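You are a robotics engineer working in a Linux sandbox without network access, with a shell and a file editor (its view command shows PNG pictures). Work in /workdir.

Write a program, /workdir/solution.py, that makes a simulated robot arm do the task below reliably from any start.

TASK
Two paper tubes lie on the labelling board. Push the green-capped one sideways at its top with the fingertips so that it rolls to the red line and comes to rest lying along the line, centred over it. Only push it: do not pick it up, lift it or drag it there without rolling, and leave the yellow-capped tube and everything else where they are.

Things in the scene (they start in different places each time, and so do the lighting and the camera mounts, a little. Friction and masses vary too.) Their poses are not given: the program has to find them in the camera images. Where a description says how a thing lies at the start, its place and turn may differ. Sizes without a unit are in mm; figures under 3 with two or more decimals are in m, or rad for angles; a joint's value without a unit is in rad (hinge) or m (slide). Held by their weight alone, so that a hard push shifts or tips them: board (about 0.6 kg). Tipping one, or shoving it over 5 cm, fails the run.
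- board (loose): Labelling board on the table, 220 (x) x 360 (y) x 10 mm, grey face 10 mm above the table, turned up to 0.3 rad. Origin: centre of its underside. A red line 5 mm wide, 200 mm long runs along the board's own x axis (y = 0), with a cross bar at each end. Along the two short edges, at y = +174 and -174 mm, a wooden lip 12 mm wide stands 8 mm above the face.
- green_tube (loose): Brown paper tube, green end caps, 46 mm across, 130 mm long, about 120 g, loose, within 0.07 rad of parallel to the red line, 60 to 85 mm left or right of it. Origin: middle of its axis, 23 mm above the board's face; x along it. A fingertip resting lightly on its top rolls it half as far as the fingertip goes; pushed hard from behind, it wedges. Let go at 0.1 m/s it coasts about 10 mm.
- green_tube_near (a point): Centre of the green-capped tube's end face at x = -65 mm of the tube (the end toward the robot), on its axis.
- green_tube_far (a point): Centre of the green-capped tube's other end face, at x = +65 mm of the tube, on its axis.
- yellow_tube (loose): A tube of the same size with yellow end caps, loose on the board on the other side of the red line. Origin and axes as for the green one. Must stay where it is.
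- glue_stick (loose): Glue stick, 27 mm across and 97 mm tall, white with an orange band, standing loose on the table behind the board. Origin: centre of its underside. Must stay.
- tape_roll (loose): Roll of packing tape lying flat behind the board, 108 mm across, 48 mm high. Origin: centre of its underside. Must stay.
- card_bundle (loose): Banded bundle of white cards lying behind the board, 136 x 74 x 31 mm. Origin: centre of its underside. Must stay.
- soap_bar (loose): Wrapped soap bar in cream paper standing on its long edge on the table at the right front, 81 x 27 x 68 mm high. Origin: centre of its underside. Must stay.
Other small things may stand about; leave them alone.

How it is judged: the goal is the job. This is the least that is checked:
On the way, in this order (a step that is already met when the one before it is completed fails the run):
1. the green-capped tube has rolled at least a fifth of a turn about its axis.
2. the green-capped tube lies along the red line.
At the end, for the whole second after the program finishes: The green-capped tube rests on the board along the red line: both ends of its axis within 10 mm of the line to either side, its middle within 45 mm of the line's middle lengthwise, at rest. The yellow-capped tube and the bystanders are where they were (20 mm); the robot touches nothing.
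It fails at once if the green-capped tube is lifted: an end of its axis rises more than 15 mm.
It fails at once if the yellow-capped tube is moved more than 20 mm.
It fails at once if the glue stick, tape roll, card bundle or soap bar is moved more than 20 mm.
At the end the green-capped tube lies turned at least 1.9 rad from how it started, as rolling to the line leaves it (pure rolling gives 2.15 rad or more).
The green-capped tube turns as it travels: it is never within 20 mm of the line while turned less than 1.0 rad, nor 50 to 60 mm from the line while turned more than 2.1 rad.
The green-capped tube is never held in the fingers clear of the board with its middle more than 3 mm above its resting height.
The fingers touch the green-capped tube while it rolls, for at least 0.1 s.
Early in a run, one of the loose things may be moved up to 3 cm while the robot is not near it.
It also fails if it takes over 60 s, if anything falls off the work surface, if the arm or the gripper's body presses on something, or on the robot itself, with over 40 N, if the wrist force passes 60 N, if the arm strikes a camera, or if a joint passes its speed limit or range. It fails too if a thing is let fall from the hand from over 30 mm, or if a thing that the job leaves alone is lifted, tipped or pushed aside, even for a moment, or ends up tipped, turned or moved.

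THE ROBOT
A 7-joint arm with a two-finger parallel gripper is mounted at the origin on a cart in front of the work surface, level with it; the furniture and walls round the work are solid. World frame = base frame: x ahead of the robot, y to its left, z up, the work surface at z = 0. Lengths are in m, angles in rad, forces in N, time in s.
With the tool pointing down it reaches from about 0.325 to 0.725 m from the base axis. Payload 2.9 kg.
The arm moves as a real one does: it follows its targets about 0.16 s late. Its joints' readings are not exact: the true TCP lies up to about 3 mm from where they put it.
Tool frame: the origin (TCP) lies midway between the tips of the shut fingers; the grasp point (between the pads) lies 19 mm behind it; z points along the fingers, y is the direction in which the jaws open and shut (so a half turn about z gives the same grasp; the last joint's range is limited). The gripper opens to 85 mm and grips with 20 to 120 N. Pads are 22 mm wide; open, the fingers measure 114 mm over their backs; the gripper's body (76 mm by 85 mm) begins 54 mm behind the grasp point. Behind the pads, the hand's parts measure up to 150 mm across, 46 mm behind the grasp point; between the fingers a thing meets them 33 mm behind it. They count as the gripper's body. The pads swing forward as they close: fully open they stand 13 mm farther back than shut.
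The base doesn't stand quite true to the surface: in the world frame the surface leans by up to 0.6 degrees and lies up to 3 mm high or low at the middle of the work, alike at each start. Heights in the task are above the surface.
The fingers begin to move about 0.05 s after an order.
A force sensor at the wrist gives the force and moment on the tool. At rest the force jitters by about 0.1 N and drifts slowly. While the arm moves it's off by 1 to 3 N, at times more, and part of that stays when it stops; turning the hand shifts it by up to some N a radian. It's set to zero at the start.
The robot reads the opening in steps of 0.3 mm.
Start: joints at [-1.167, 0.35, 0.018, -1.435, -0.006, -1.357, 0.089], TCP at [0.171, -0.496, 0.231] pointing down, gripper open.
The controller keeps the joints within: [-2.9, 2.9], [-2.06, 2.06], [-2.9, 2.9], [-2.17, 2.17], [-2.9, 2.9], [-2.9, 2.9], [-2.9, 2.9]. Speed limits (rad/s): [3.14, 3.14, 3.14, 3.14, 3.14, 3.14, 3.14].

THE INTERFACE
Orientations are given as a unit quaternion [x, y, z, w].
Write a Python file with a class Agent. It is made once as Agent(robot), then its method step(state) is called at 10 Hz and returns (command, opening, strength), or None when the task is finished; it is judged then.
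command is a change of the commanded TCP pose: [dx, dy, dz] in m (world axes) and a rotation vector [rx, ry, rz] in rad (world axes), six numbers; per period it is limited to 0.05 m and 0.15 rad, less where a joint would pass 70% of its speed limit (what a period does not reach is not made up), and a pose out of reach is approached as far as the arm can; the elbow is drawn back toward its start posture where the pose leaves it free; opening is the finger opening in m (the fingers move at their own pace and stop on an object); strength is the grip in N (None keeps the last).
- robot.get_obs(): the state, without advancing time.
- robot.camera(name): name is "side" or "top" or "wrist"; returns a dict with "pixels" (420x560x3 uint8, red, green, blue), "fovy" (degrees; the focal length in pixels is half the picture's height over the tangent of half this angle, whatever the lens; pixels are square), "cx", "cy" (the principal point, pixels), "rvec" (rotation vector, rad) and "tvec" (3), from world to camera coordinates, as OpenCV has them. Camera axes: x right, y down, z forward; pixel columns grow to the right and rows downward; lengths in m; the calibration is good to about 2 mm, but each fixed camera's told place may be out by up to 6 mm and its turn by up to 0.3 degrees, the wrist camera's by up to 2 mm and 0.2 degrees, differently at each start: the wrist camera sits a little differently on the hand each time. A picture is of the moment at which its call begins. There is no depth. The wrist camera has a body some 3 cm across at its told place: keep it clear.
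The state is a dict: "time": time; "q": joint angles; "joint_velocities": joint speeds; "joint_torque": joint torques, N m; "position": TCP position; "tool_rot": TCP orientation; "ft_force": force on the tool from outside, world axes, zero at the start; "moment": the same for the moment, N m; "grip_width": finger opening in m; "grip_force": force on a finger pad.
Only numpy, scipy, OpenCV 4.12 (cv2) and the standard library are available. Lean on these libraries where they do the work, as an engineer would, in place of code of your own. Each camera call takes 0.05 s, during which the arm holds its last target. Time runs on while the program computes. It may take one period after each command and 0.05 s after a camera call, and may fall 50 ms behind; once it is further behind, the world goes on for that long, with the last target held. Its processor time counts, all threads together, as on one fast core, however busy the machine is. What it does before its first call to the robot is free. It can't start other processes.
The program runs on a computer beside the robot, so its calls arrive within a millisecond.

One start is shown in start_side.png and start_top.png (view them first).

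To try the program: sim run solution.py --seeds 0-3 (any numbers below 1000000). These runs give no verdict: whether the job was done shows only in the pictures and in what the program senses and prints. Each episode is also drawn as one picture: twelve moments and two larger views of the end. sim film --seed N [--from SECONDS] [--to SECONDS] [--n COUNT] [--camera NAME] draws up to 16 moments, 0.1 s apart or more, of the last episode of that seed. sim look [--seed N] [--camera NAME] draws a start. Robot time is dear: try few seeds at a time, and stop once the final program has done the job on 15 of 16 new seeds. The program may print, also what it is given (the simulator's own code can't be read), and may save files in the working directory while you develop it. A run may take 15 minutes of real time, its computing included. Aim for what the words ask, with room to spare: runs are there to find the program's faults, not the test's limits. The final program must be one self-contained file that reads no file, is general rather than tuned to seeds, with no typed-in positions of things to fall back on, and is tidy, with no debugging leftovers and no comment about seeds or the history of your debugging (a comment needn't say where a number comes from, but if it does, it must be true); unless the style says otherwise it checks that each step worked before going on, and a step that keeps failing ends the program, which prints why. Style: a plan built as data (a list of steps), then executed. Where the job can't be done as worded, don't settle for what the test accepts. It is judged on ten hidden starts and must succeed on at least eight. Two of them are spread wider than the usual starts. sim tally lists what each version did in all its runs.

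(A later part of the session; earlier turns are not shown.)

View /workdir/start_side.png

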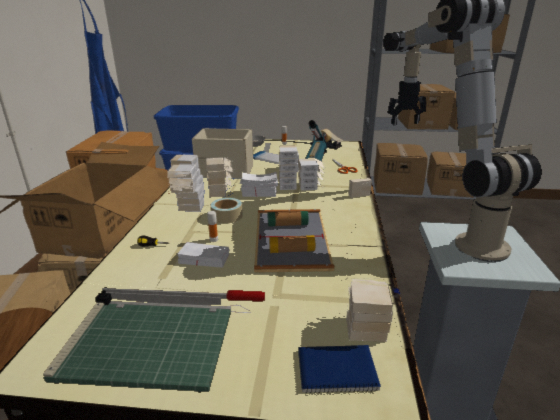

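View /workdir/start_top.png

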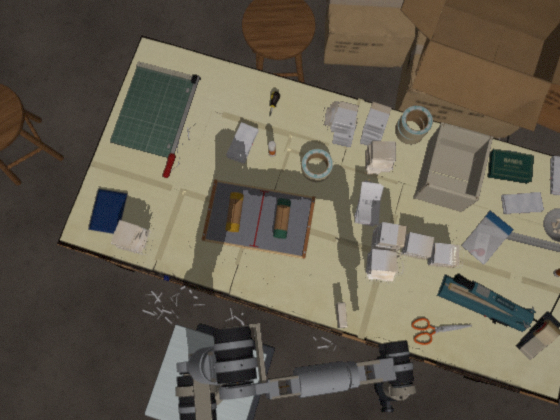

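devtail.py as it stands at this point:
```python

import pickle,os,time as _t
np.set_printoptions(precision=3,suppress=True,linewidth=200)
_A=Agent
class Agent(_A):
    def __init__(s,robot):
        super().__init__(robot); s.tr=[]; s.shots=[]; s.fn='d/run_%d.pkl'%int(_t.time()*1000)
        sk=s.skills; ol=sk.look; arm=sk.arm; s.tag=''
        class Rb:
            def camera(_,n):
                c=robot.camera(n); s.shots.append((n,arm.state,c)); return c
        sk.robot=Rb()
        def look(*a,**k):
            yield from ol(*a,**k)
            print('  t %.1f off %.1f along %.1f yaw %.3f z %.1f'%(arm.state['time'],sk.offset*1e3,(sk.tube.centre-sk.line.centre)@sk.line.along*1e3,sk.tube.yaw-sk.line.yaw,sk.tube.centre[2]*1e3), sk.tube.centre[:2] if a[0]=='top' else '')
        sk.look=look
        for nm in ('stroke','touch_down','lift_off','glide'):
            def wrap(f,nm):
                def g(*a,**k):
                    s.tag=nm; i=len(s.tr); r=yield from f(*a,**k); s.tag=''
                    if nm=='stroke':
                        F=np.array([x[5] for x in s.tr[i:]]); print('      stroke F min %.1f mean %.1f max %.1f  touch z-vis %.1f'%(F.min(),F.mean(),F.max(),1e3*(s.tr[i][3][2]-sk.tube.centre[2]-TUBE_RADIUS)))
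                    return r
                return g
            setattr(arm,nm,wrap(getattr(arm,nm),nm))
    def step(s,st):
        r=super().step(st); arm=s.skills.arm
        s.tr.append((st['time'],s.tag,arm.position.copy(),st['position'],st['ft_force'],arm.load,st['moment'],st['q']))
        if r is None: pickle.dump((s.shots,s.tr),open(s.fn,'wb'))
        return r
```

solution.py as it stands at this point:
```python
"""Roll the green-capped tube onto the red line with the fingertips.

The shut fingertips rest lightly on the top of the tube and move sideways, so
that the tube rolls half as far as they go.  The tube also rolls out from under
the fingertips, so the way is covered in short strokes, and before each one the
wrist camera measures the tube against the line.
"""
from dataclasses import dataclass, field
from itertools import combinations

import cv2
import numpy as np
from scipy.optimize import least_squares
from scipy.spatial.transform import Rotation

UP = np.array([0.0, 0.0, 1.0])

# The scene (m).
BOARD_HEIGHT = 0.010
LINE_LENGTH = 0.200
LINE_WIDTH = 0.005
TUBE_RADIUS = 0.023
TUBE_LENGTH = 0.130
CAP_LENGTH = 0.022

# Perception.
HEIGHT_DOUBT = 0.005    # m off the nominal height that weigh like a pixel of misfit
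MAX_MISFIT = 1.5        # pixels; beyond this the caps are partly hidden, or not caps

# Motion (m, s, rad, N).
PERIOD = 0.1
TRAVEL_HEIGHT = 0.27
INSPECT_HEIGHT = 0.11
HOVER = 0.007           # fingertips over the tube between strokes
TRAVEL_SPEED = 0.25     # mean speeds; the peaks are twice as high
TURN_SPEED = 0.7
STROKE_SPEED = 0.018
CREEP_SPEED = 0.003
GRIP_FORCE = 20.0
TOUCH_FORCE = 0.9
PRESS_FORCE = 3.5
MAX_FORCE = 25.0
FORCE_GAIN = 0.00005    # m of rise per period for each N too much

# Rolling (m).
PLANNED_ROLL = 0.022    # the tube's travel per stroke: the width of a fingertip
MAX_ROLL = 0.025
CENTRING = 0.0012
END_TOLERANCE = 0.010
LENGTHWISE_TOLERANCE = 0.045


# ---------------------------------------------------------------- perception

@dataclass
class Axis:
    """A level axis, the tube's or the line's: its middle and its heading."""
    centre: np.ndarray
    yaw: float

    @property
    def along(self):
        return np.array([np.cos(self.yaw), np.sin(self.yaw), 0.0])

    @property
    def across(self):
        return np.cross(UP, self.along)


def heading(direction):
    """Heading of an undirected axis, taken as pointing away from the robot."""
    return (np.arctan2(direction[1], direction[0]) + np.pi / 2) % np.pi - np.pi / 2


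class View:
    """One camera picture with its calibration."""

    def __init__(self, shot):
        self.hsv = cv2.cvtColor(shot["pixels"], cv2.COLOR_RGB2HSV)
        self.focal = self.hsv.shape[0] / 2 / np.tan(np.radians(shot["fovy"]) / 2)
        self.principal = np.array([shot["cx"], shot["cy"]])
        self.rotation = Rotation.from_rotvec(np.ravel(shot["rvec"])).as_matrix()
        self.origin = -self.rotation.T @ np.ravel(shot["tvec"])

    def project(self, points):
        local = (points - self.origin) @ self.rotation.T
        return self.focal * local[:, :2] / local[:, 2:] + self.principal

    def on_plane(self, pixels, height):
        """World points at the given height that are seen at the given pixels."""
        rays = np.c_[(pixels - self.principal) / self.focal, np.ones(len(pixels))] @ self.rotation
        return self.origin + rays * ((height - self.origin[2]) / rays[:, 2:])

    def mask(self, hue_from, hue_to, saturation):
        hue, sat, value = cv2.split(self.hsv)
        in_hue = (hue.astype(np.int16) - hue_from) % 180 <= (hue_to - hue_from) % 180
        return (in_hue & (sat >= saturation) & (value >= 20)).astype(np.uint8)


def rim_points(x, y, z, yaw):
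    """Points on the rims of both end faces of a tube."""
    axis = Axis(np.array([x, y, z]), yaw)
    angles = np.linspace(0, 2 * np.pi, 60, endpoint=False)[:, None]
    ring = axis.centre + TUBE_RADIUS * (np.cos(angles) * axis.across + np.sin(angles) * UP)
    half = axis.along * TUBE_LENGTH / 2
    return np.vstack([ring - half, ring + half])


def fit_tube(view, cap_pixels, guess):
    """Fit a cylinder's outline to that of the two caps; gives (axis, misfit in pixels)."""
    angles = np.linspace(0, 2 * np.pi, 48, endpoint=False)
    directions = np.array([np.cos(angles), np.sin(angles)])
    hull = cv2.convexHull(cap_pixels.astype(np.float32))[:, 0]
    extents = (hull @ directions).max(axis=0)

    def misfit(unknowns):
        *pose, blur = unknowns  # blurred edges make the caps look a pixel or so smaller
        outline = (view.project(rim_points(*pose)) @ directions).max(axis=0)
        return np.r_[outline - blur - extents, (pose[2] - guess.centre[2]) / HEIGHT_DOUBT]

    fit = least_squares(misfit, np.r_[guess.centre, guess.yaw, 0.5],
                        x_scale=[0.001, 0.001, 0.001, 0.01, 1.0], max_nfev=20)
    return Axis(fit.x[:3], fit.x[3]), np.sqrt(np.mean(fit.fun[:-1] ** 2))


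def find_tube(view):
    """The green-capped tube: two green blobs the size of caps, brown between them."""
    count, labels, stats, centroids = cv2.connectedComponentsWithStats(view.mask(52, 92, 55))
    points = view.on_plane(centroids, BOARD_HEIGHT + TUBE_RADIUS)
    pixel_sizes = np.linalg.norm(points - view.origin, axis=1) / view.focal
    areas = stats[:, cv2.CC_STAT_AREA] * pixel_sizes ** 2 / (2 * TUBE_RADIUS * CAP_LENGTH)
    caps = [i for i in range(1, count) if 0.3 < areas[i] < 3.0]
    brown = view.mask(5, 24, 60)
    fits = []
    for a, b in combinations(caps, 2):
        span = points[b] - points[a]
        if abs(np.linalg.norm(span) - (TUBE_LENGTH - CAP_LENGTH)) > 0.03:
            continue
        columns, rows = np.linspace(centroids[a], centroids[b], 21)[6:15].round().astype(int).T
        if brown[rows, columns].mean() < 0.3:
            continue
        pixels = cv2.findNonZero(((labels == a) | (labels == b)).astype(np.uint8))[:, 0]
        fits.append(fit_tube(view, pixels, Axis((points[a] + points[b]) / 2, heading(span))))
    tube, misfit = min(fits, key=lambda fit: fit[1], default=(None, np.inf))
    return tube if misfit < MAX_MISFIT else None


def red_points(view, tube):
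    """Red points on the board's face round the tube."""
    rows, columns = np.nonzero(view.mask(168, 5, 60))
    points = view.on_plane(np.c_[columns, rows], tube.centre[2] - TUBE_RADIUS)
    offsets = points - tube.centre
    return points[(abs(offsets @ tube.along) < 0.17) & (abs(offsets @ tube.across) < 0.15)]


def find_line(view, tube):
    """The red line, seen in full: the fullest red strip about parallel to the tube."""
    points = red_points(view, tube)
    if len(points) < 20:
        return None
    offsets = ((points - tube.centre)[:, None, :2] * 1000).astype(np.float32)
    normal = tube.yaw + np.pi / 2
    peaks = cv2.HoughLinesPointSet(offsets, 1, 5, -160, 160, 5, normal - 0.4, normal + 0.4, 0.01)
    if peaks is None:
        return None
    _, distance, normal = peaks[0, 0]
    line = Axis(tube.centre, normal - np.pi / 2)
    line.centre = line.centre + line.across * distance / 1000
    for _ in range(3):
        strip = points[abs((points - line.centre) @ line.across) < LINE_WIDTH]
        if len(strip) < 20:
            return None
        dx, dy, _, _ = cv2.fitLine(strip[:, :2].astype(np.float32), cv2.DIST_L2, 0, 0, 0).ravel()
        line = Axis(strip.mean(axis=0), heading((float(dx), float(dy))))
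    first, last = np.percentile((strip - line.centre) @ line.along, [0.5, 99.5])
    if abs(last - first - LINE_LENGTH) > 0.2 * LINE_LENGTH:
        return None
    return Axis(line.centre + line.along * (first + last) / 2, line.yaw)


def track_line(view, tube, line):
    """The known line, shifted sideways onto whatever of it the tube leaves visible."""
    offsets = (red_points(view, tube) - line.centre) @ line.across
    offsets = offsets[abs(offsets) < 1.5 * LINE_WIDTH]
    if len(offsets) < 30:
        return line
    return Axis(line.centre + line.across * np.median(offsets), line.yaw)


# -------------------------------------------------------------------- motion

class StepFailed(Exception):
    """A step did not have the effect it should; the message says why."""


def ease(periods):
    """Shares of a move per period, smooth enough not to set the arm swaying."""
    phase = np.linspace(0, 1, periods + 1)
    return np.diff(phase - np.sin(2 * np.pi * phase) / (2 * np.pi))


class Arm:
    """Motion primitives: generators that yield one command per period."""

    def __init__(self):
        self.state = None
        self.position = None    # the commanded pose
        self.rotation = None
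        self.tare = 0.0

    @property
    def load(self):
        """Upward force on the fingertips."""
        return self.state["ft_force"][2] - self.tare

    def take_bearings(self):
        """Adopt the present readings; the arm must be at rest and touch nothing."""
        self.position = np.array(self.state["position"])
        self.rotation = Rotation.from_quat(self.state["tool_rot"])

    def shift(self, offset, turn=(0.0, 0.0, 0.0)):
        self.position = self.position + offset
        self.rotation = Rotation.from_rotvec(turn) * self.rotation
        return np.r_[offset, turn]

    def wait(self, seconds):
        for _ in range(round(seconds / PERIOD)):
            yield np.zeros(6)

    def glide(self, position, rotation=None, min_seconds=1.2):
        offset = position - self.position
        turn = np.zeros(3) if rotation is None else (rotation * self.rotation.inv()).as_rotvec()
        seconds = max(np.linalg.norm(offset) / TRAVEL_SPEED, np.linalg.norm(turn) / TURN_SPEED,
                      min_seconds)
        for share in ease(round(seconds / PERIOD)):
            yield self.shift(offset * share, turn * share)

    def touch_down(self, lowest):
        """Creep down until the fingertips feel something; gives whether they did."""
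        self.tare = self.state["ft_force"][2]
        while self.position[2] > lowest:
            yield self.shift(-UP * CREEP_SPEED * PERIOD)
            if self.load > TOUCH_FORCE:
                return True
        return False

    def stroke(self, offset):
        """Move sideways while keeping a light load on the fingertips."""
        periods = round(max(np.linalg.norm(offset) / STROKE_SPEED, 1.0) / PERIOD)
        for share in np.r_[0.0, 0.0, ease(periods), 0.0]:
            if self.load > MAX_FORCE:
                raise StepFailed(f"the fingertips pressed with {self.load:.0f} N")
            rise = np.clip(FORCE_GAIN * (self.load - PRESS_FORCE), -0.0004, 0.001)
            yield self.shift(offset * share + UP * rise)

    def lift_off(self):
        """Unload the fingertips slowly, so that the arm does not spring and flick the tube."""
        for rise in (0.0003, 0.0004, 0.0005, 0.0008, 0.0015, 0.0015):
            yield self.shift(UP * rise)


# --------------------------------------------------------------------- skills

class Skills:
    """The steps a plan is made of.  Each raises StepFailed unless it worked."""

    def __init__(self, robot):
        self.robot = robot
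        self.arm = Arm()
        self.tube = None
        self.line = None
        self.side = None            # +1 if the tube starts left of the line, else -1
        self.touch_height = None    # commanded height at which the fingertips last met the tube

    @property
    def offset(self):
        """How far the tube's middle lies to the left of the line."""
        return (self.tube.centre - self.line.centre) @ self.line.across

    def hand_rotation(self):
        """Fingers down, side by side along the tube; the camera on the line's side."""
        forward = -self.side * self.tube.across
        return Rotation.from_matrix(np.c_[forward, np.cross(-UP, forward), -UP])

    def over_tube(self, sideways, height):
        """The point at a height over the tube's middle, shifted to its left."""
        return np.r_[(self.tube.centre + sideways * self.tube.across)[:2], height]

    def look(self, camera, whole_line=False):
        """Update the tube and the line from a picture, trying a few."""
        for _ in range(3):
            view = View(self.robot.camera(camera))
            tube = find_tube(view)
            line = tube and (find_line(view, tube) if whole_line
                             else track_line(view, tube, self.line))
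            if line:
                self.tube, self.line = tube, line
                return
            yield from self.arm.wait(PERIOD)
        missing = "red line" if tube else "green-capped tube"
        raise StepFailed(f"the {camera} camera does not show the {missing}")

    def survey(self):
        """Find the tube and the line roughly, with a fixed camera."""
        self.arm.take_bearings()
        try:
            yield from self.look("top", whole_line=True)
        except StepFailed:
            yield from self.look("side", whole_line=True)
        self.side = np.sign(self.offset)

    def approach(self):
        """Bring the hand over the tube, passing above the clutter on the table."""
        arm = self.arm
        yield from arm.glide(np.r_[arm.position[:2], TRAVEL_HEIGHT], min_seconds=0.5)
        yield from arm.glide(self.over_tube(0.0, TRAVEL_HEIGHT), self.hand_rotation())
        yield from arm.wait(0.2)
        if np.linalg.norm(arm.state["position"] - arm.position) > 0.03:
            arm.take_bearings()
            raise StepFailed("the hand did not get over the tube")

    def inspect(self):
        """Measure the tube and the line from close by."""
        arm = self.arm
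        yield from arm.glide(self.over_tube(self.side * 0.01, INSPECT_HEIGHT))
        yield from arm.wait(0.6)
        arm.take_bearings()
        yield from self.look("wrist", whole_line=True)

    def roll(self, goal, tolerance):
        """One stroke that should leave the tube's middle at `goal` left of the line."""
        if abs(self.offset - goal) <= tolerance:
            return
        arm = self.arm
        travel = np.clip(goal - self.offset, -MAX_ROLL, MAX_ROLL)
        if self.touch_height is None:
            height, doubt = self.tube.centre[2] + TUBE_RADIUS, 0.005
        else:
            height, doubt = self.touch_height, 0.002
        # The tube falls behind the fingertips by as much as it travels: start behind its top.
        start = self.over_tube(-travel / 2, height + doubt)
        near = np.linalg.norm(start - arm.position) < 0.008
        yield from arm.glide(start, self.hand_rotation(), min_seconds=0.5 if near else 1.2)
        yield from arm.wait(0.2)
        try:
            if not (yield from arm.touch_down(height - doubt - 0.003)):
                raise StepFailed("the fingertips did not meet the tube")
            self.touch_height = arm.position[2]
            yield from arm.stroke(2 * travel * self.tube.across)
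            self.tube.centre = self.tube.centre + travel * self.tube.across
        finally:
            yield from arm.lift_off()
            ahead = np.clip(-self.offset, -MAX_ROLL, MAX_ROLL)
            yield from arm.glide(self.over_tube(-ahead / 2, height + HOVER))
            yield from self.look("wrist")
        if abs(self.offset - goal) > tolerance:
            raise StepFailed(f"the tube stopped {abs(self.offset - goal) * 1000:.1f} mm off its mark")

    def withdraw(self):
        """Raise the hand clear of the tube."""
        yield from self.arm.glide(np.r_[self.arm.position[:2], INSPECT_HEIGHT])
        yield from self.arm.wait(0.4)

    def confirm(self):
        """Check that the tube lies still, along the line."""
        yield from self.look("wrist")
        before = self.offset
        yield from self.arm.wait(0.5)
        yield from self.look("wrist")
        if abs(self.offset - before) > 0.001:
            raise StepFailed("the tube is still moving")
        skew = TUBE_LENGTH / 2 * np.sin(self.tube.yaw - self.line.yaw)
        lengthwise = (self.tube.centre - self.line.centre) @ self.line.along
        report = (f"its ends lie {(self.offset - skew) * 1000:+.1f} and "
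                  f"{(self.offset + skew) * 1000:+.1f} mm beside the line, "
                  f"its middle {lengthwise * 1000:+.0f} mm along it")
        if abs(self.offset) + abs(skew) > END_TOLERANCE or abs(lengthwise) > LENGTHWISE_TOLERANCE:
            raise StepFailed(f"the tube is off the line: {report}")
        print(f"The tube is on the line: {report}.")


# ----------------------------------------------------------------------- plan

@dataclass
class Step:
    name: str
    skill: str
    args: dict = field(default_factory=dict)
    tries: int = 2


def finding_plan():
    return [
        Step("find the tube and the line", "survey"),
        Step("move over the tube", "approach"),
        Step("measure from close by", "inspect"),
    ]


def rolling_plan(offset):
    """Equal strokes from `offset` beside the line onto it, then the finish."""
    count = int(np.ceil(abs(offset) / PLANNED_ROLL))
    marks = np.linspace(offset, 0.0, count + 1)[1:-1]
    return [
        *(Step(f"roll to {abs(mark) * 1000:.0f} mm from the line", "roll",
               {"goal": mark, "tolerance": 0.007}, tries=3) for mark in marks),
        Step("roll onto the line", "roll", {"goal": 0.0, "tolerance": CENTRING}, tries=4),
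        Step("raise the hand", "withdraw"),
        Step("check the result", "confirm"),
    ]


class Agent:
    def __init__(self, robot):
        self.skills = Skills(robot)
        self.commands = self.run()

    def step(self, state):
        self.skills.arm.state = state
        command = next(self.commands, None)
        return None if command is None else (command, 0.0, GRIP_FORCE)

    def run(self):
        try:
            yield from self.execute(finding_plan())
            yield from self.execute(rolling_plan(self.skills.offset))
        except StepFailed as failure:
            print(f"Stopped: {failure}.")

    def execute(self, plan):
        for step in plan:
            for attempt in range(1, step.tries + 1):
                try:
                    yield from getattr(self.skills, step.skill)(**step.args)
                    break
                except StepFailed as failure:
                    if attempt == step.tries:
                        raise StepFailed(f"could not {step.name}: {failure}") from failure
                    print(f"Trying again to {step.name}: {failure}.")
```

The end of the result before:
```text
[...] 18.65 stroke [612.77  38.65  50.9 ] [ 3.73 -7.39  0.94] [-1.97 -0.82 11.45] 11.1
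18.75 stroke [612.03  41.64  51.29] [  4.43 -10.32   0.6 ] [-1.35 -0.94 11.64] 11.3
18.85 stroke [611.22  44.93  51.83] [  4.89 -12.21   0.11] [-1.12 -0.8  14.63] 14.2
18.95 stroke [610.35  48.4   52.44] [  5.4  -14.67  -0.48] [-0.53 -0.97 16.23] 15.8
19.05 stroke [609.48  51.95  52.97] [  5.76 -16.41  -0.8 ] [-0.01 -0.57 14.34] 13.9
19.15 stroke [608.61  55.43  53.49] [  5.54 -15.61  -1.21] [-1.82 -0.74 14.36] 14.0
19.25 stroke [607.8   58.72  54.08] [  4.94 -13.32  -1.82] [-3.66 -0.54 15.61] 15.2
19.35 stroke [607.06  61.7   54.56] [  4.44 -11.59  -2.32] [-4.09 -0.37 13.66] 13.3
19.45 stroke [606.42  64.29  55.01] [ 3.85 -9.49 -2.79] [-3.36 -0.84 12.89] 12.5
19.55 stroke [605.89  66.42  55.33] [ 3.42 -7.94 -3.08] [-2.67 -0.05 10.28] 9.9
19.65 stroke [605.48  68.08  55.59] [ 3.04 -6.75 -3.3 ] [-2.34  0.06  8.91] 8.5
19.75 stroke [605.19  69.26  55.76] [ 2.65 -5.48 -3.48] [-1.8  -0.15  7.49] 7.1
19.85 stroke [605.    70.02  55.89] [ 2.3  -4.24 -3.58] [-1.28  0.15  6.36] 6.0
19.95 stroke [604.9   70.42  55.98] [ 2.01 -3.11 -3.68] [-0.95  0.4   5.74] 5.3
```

```bash
cd /workdir; cat > shots.py <<'E'
import pickle,numpy as np,glob,sys,cv2
from solution import *
L,T=pickle.load(open(sorted(glob.glob('d/run_*'))[int(sys.argv[1])],'rb'))
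o=[]
for k in map(int,sys.argv[2:]):
    n,st,c=L[k]; v=View(c); im=c['pixels'][...,::-1].copy(); t=find_tube(v)
    m=np.zeros_like(im); m[...,2]=v.mask(168,5,60)*255; m[...,1]=v.mask(52,92,55)*255
    print(n,st['time'],t,t and find_line(v,t))
    o.append(np.vstack([im,m]))
cv2.imwrite('m.png',np.hstack(o))
E
python3 shots.py -1 1 4 -1
```

View /workdir/m.png

View /workdir/pics/film_4_6.png

```text
wrist 5.25 Axis(centre=array([0.53997112, 0.0665246 , 0.03064092]), yaw=np.float64(-0.10314112618048595)) None
wrist 7.5 Axis(centre=array([0.54006851, 0.06652172, 0.03061787]), yaw=np.float64(-0.10539554335371347)) Axis(centre=array([ 0.53242348, -0.00873848,  0.00761787]), yaw=np.float64(-0.08491605035479921))
wrist 39.15 Axis(centre=array([ 0.53048796, -0.00959334,  0.03134692]), yaw=np.float64(-0.10483783183355391)) None
```

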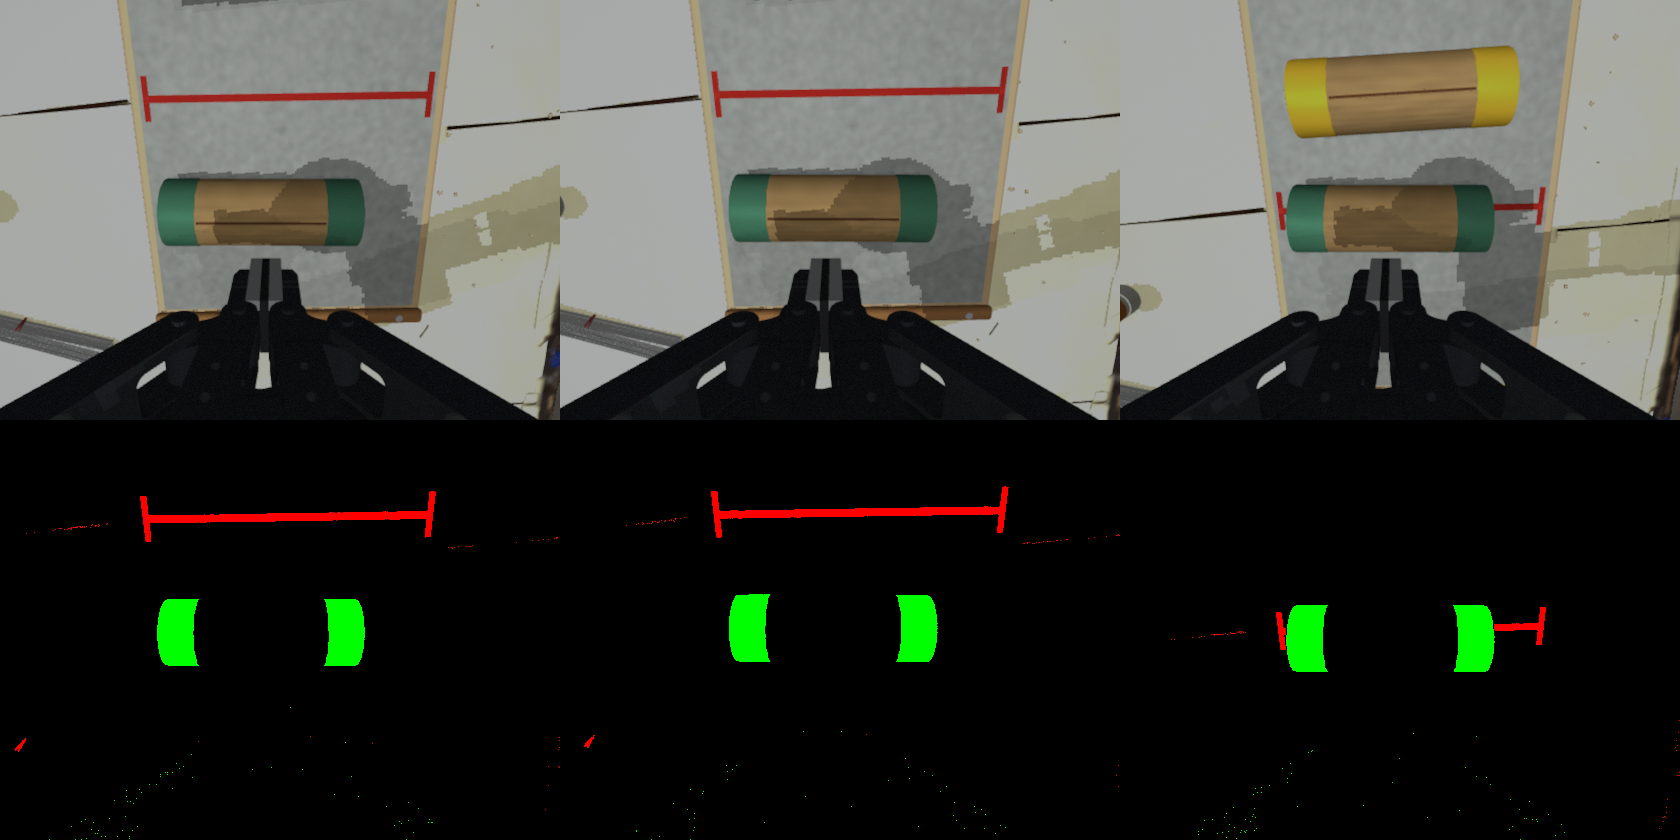

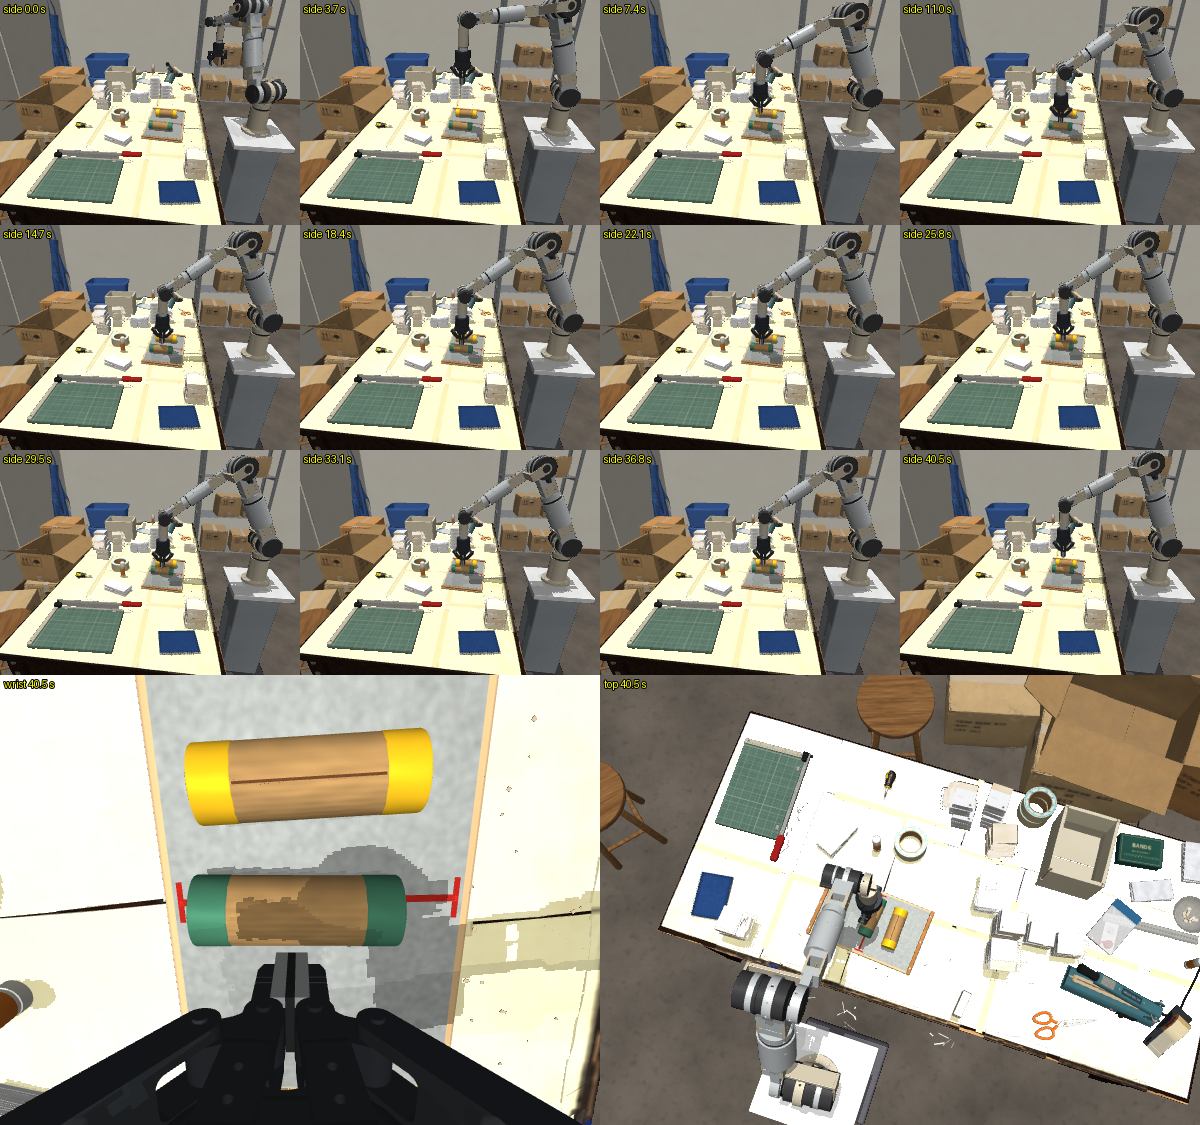

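```bash
cd /workdir; python3 - <<'E'
s=open('solution.py').read()
s=s.replace('''        strip = points[abs((points - line.centre) @ line.across) < LINE_WIDTH]
''','''        strip = unbroken_strip(points, line)
''')
s=s.replace('''def find_line(view''','''def unbroken_strip(points, line):
    """The fullest run of points on a line that has no gap in it."""
    strip = points[abs((points - line.centre) @ line.across) < LINE_WIDTH]
    strip = strip[np.argsort(strip @ line.along)]
    gaps = np.flatnonzero(np.diff(strip @ line.along) > 0.012)
    return max(np.split(strip, gaps + 1), key=len)


def find_line(view''')
s=s.replace('''    offsets = (red_points(view, tube) - line.centre) @ line.across
    offsets = offsets[abs(offsets) < 1.5 * LINE_WIDTH]
''','''    points = red_points(view, tube) - line.centre
    offsets = points[abs(points @ line.along) < LINE_LENGTH / 2] @ line.across
    offsets = offsets[abs(offsets) < 1.5 * LINE_WIDTH]
''')
open('solution.py','w').write(s)
s=s.replace("def stroke(self, offset):","def stroke(self, offset, twist):").replace("yield self.shift(offset * share + UP * rise)","yield self.shift(offset * share + UP * rise, UP * twist * share)")
s=s.replace("arm.stroke(2 * travel * self.tube.across)","arm.stroke(2 * travel * self.tube.across, np.clip(self.line.yaw-self.tube.yaw,-.1,.1))")
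open('devA.py','w').write(s+open('devtail.py').read())
s=s.replace("(command, 0.0, GRIP_FORCE)","(command, 0.045, GRIP_FORCE)").replace("self.tube.centre[2] + TUBE_RADIUS, 0.005","self.tube.centre[2] + TUBE_RADIUS-0.003, 0.005")
open('devB.py','w').write(s+open('devtail.py').read())
E
python3 shots.py -1 1 4; sim run devA.py --seeds 5;  sim run devB.py --seeds 5
```

```text
wrist 5.25 Axis(centre=array([0.53997112, 0.0665246 , 0.03064092]), yaw=np.float64(-0.10314112618048595)) Axis(centre=array([ 0.51435813, -0.00729041,  0.00764092]), yaw=np.float64(-0.08614398466026829))
wrist 7.5 Axis(centre=array([0.54006851, 0.06652172, 0.03061787]), yaw=np.float64(-0.10539554335371347)) Axis(centre=array([ 0.5144334 , -0.00724864,  0.00761787]), yaw=np.float64(-0.08687410588746536))
seed 5: ran (32.9 s)
  peaks (forces smoothed over 0.04 s; joint_speed as a share of its limit): {'wrist_N': 17.75, 'joint_speed': 0.51}
  printed:
      t 0.0 off 69.4 along -17.2 yaw -0.068 z 32.8 [0.515 0.05 ]
      t 5.2 off 69.4 along -18.1 yaw -0.053 z 28.7 
          stroke F min 0.2 mean 5.6 max 14.3  touch z-vis 0.3
      t 12.8 off 52.3 along -18.2 yaw -0.053 z 28.3 
          stroke F min -0.1 mean 6.7 max 16.9  touch z-vis 0.8
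      t 18.2 off 35.8 along -19.6 yaw -0.049 z 28.2 
          stroke F min 0.1 mean 6.8 max 16.7  touch z-vis 0.9
      t 23.8 off 17.9 along -21.0 yaw -0.047 z 28.0 
          stroke F min 0.1 mean 7.0 max 17.4  touch z-vis 1.1
      t 29.4 off 0.1 along -21.8 yaw -0.045 z 28.4 
      t 31.0 off -0.1 along -21.9 yaw -0.046 z 28.7 
      t 31.6 off -0.3 along -21.8 yaw -0.046 z 28.7 
    The tube is on the line: its ends lie +2.7 and -3.3 mm beside the line, its middle -22 mm along it.
seed 5 drawn, picture: /workdir/pics/film_5_5.png
1 run
seed 5: ran (32.8 s)
  peaks (forces smoothed over 0.04 s; joint_speed as a share of its limit): {'wrist_N': 17.71, 'joint_speed': 0.51}
  printed:
      t 0.0 off 69.4 along -17.2 yaw -0.068 z 32.8 [0.515 0.05 ]
      t 5.2 off 69.4 along -18.0 yaw -0.052 z 28.8 
          stroke F min 0.3 mean 5.9 max 12.7  touch z-vis -2.1
      t 12.6 off 52.6 along -17.9 yaw -0.001 z 28.0 
          stroke F min 0.0 mean 7.0 max 16.5  touch z-vis -1.0
      t 18.1 off 35.5 along -18.4 yaw -0.002 z 27.9 
          stroke F min -0.0 mean 7.2 max 16.3  touch z-vis -1.0
      t 23.6 off 19.1 along -18.6 yaw -0.001 z 28.2 
          stroke F min -0.3 mean 7.3 max 16.6  touch z-vis -1.3
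      t 29.2 off -1.2 along -18.7 yaw 0.005 z 28.1 
      t 30.9 off -0.8 along -18.7 yaw 0.006 z 28.8 
      t 31.4 off -1.3 along -18.7 yaw 0.005 z 28.7 
    The tube is on the line: its ends lie -1.6 and -1.0 mm beside the line, its middle -19 mm along it.
seed 5 drawn, picture: /workdir/pics/film_6_5.png
1 run
```

```bash
cd /workdir; python3 - <<'E'
s=open('solution.py').read()
def rep(a,b):
    global s
    assert s.count(a)==1,a
    s=s.replace(a,b)
def between(a,b,new):
    global s
    i=s.index(a); j=s.index(b,i); s=s[:i]+new+s[j:]
between('The shut fingertips rest','"""\nfrom data','''The two fingertips, spread along the tube, rest on its top and move sideways,
so that it rolls half as far as they go; turning the hand meanwhile steers it
parallel to the line.  The tube also rolls out from under the fingertips, so
the way is covered in short strokes, and after each one the wrist camera
measures the tube against the line.
''')
between('# Motion (m, s','\n\n# ------','''# Motion (m, s, rad, N).
PERIOD = 0.1
TRAVEL_HEIGHT = 0.27
TRAVEL_REACH = 0.58     # farthest from the base axis at that height
WIDE_VIEW_HEIGHT = 0.20
VIEW_HEIGHT = 0.14
VIEW_SETBACK = 0.02     # the hand stands this far behind the tube, not to hide it
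HOVER = 0.007           # fingertips over the tube between strokes
TRAVEL_SPEED = 0.25     # mean speeds; the peaks are twice as high
TURN_SPEED = 0.7
STROKE_SPEED = 0.018
CREEP_SPEED = 0.003
OPENING = 0.045
FINGER_SETBACK = 0.002  # of the fingertips behind the TCP at that opening
GRIP_FORCE = 20.0
TOUCH_FORCE = 0.9
PRESS_FORCE = 3.5
MAX_FORCE = 30.0
FORCE_GAIN = 0.00006    # m of rise per period for each N too much

# Rolling (m, s, rad).
PLANNED_ROLL = 0.022    # the tube's travel per stroke: the width of a fingertip
MAX_ROLL = 0.025
MAX_STEER = 0.06        # per full stroke
MARK_TOLERANCE = 0.007
CENTRING = 0.0015
END_TOLERANCE = 0.010
LENGTHWISE_TOLERANCE = 0.045
LAST_STROKE_TIME = 49.0  # a stroke begun later might overrun the time allowed
''')
between('def track_line','\n\n# ------','''def track_line(view, tube, line):
    """The known line, shifted sideways onto its parts that show beyond the tube's ends."""
    points = red_points(view, tube)
    offsets = (points - line.centre) @ line.across
    offsets = offsets[(abs(offsets) < 1.5 * LINE_WIDTH)
                      & (abs((points - line.centre) @ line.along) < LINE_LENGTH / 2)
                      & (abs((points - tube.centre) @ line.along) > 0.6 * TUBE_LENGTH)]
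    if len(offsets) < 30:
        return line
    return Axis(line.centre + line.across * np.median(offsets), line.yaw)
''')
between('    def glide(','    def touch_down','''    def glide(self, position, yaw, min_seconds=1.2):
        """Move to a position with the fingers down and the tool's x axis heading at `yaw`.

        The turn never passes through the backward heading, which keeps the last
        joint within its range.
        """
        offset = position - self.position
        forward, _, fingers = self.rotation.as_matrix().T
        turn = np.cross(fingers, -UP) + UP * (yaw - np.arctan2(forward[1], forward[0]))
        seconds = max(np.linalg.norm(offset) / TRAVEL_SPEED, np.linalg.norm(turn) / TURN_SPEED,
                      min_seconds)
        for share in ease(round(seconds / PERIOD)):
            yield self.shift(offset * share, turn * share)

    def rise(self, height):
        """Move straight up to a height."""
        offset = UP * (height - self.position[2])
        for share in ease(max(round(abs(offset[2]) / TRAVEL_SPEED / PERIOD), 8)):
            yield self.shift(offset * share)

    def settle(self, seconds):
        """Wait for the arm to catch up, and check that it did."""
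        yield from self.wait(seconds)
        miss = np.linalg.norm(self.state["position"] - self.position)
        if miss > 0.02:
            self.take_bearings()
            raise StepFailed(f"the hand stopped {miss * 1000:.0f} mm from its target")

''')
between('    def stroke(','    def lift_off','''    def stroke(self, offset, twist):
        """Move sideways and turn, regulating the load; gives whether it stayed in bounds."""
        periods = round(max(np.linalg.norm(offset) / STROKE_SPEED, 1.0) / PERIOD)
        for share in np.r_[0.0, 0.0, ease(periods), 0.0]:
            if self.load > MAX_FORCE:
                return False
            rise = np.clip(FORCE_GAIN * (self.load - PRESS_FORCE), -0.0004, 0.001)
            yield self.shift(offset * share + UP * rise, UP * twist * share)
        return True

''')
between('    def hand_rotation','    def look(','''    @property
    def hand_yaw(self):
        """Fingertips side by side along the tube, the wrist camera on the line's side."""
        return self.tube.yaw - self.side * np.pi / 2

    def over_tube(self, sideways, height):
        """The point at a height over the tube's middle, shifted to its left."""
        return np.r_[(self.tube.centre + sideways * self.tube.across)[:2], height]

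''')
between('    def survey(','    def confirm(','''    def watch(self, whole_line=False):
        """Look with the wrist camera, from higher up if the present view will not do."""
        try:
            yield from self.look("wrist", whole_line)
        except StepFailed:
            yield from self.arm.rise(WIDE_VIEW_HEIGHT)
            yield from self.arm.settle(0.4)
            yield from self.look("wrist", whole_line)

    def survey(self):
        """Find the tube and the line roughly, with a fixed camera."""
        try:
            yield from self.look("top", whole_line=True)
        except StepFailed:
            yield from self.look("side", whole_line=True)
        self.side = np.sign(self.offset)

    def approach(self):
        """Bring the hand over the board, passing above the clutter on the table."""
        target = self.over_tube(0.0, TRAVEL_HEIGHT)
        target[:2] *= min(1.0, TRAVEL_REACH / np.linalg.norm(target[:2]))
        self.arm.take_bearings()
        yield from self.arm.rise(TRAVEL_HEIGHT)
        yield from self.arm.glide(target, self.hand_yaw)
        yield from self.arm.settle(0.3)

    def inspect(self):
        """Measure the tube and the line from close by."""
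        viewpoint = self.over_tube(self.side * VIEW_SETBACK, VIEW_HEIGHT)
        yield from self.arm.glide(viewpoint, self.hand_yaw)
        yield from self.arm.settle(0.6)
        self.arm.take_bearings()
        yield from self.watch(whole_line=True)

    def roll(self, goal, tolerance):
        """Roll the tube's middle to `goal` left of the line, with one stroke."""
        yield from self.watch()
        if abs(self.offset - goal) <= tolerance:
            return
        if self.arm.state["time"] > LAST_STROKE_TIME:
            raise StepFailed("there is no time left for another stroke")
        travel = np.clip(goal - self.offset, -MAX_ROLL, MAX_ROLL)
        yield from self.place_fingertips(travel)
        yield from self.push(travel)
        yield from self.watch()
        miss = abs(self.offset - goal)
        if miss > tolerance:
            raise StepFailed(f"the tube stopped {miss * 1000:.1f} mm off its mark")

    def place_fingertips(self, travel):
        """Set the fingertips on the tube so that it will roll by `travel` under their middle."""
        arm = self.arm
        if self.touch_height is None:
            height, doubt = self.tube.centre[2] + TUBE_RADIUS - FINGER_SETBACK, 0.005
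        else:
            height, doubt = self.touch_height, 0.002
        start = self.over_tube(-travel / 2, height + doubt)
        near = np.linalg.norm(start - arm.position) < 0.008
        yield from arm.glide(start, self.hand_yaw, min_seconds=0.5 if near else 1.2)
        yield from arm.settle(0.2)
        if not (yield from arm.touch_down(height - doubt - 0.004)):
            self.touch_height = None
            yield from arm.rise(VIEW_HEIGHT)
            raise StepFailed("the fingertips did not meet the tube")
        self.touch_height = arm.position[2]

    def push(self, travel):
        """Roll the tube by `travel`, steering it, then hover ready for the next stroke."""
        arm = self.arm
        limit = MAX_STEER * abs(travel) / PLANNED_ROLL
        steer = np.clip(self.line.yaw - self.tube.yaw, -limit, limit)
        course = Axis(self.tube.centre, self.tube.yaw + steer / 2).across
        in_bounds = yield from arm.stroke(2 * travel * course, steer)
        yield from arm.lift_off()
        if not in_bounds:
            yield from arm.rise(VIEW_HEIGHT)
            raise StepFailed("the fingertips pressed too hard")
        next_travel = np.clip(-self.offset - travel, -PLANNED_ROLL, PLANNED_ROLL)
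        hover = self.over_tube(travel - next_travel / 2, self.touch_height + HOVER)
        yield from arm.glide(hover, self.hand_yaw + steer)

    def withdraw(self):
        """Raise the hand clear of the tube."""
        yield from self.arm.rise(VIEW_HEIGHT)
        yield from self.arm.settle(0.6)

''')
rep('''        yield from self.look("wrist")
        before''','''        yield from self.watch()
        before''')
rep('''        yield from self.look("wrist")
        if abs(self.offset - before)''','''        yield from self.watch()
        if abs(self.offset - before)''')
rep('"tolerance": 0.007','"tolerance": MARK_TOLERANCE')
rep("(command, 0.0, GRIP_FORCE)","(command, OPENING, GRIP_FORCE)")
rep('Step("move over the tube"','Step("move over the board"')
open('solution.py','w').write(s)
E
sed -i "s/            yield from ol(\*a,\*\*k)/            yield from ol(*a,**k)\n            if arm.state['time']==getattr(s,'lt',-1): return\n            s.lt=arm.state['time']/" devtail.py
cat solution.py devtail.py > dev.py; sim run dev.py --seeds 8-11
```

```text
seed 8: ran (34.4 s)
  peaks (forces smoothed over 0.04 s; joint_speed as a share of its limit): {'wrist_N': 16.39, 'joint_speed': 0.44}
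  printed:
      t 0.0 off 69.0 along 15.1 yaw -0.012 z 33.0 [0.508 0.2  ]
      t 6.0 off 69.4 along 14.6 yaw -0.013 z 30.1 
          stroke F min 2.0 mean 6.0 max 11.9  touch z-vis -2.9
      t 14.3 off 52.8 along 16.5 yaw 0.006 z 28.7 
          stroke F min -0.5 mean 5.3 max 13.9  touch z-vis -2.5
      t 19.9 off 32.2 along 18.7 yaw 0.009 z 29.0 
          stroke F min 1.9 mean 8.3 max 16.0  touch z-vis -2.6
      t 25.8 off 16.9 along 17.2 yaw 0.005 z 28.8 
          stroke F min 0.1 mean 7.3 max 16.0  touch z-vis -2.4
      t 31.1 off 1.3 along 17.5 yaw 0.005 z 29.0 
      t 32.5 off 1.2 along 17.4 yaw 0.004 z 29.1 
      t 33.0 off 1.2 along 17.5 yaw 0.004 z 29.5 
    The tube is on the line: its ends lie +0.9 and +1.4 mm beside the line, its middle +17 mm along it.
seed 9: ran (35.9 s)
  peaks (forces smoothed over 0.04 s; joint_speed as a share of its limit): {'wrist_N': 10.93, 'joint_speed': 0.39}
  printed:
      t 0.0 off 82.6 along 8.5 yaw 0.066 z 33.4 [ 0.616 -0.016]
      t 5.5 off 82.1 along 8.1 yaw 0.054 z 34.6 
          stroke F min -0.3 mean 4.4 max 9.1  touch z-vis -7.2
      t 15.6 off 58.6 along 7.6 yaw 0.039 z 33.4 
          stroke F min 0.0 mean 4.7 max 10.8  touch z-vis -5.7
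      t 20.9 off 40.3 along 7.7 yaw 0.036 z 34.1 
          stroke F min -0.2 mean 4.3 max 11.0  touch z-vis -6.5
      t 26.6 off 21.1 along 8.1 yaw 0.038 z 34.7 
          stroke F min -0.4 mean 4.5 max 10.4  touch z-vis -7.0
      t 32.5 off 0.4 along 9.1 yaw 0.040 z 33.5 
      t 34.0 off 0.9 along 9.3 yaw 0.033 z 38.0 
      t 34.5 off 0.9 along 9.4 yaw 0.030 z 37.7 
    The tube is on the line: its ends lie -1.0 and +2.9 mm beside the line, its middle +9 mm along it.
seed 10: ran (34.8 s)
  peaks (forces smoothed over 0.04 s; joint_speed as a share of its limit): {'wrist_N': 17.91, 'joint_speed': 0.28}
  printed:
      t 0.0 off -61.7 along -2.7 yaw 0.051 z 33.2 [ 0.474 -0.177]
      t 6.8 off -61.2 along -3.4 yaw 0.039 z 29.0 
          stroke F min -0.1 mean 4.8 max 8.2  touch z-vis -2.2
      t 14.9 off -41.3 along -1.3 yaw 0.035 z 28.3 
          stroke F min -0.6 mean 5.4 max 14.0  touch z-vis -1.4
      t 20.9 off -22.7 along 0.4 yaw 0.025 z 28.2 
          stroke F min 0.0 mean 5.4 max 16.9  touch z-vis -1.6
      t 27.1 off -2.7 along 1.6 yaw 0.017 z 28.0 
    Trying again to roll onto the line: the tube stopped 2.7 mm off its mark.
          stroke F min 2.0 mean 5.1 max 6.0  touch z-vis -0.8
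      t 31.4 off -1.0 along 1.2 yaw 0.016 z 27.9 
      t 32.9 off -0.9 along 1.0 yaw 0.019 z 28.8 
      t 33.5 off -1.0 along 1.0 yaw 0.020 z 28.7 
    The tube is on the line: its ends lie -2.2 and +0.3 mm beside the line, its middle +1 mm along it.
seed 11: ran (35.0 s)
  peaks (forces smoothed over 0.04 s; joint_speed as a share of its limit): {'wrist_N': 19.48, 'joint_speed': 0.52}
  printed:
      t 0.0 off 83.5 along -14.0 yaw -0.054 z 32.8 [0.601 0.071]
      t 5.8 off 83.0 along -14.0 yaw -0.041 z 29.1 
          stroke F min -0.1 mean 6.7 max 17.2  touch z-vis -3.0
      t 14.3 off 60.7 along -13.6 yaw -0.021 z 28.8 
          stroke F min -0.4 mean 7.7 max 19.0  touch z-vis -2.1
      t 20.1 off 40.9 along -14.8 yaw -0.013 z 28.4 
          stroke F min -0.4 mean 7.4 max 19.0  touch z-vis -1.8
      t 25.8 off 20.6 along -16.4 yaw -0.006 z 28.3 
          stroke F min 0.2 mean 7.3 max 18.9  touch z-vis -1.9
      t 31.6 off 0.2 along -18.0 yaw -0.003 z 28.5 
      t 33.1 off -0.1 along -18.4 yaw -0.002 z 29.8 
      t 33.6 off -0.2 along -18.4 yaw -0.003 z 29.8 
    The tube is on the line: its ends lie -0.1 and -0.4 mm beside the line, its middle -18 mm along it.
seed 8 drawn, picture: /workdir/pics/film_10_8.png
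seed 9 drawn, picture: /workdir/pics/film_10_9.png
seed 10 drawn, picture: /workdir/pics/film_10_10.png
seed 11 drawn, picture: /workdir/pics/film_10_11.png
4 run
```

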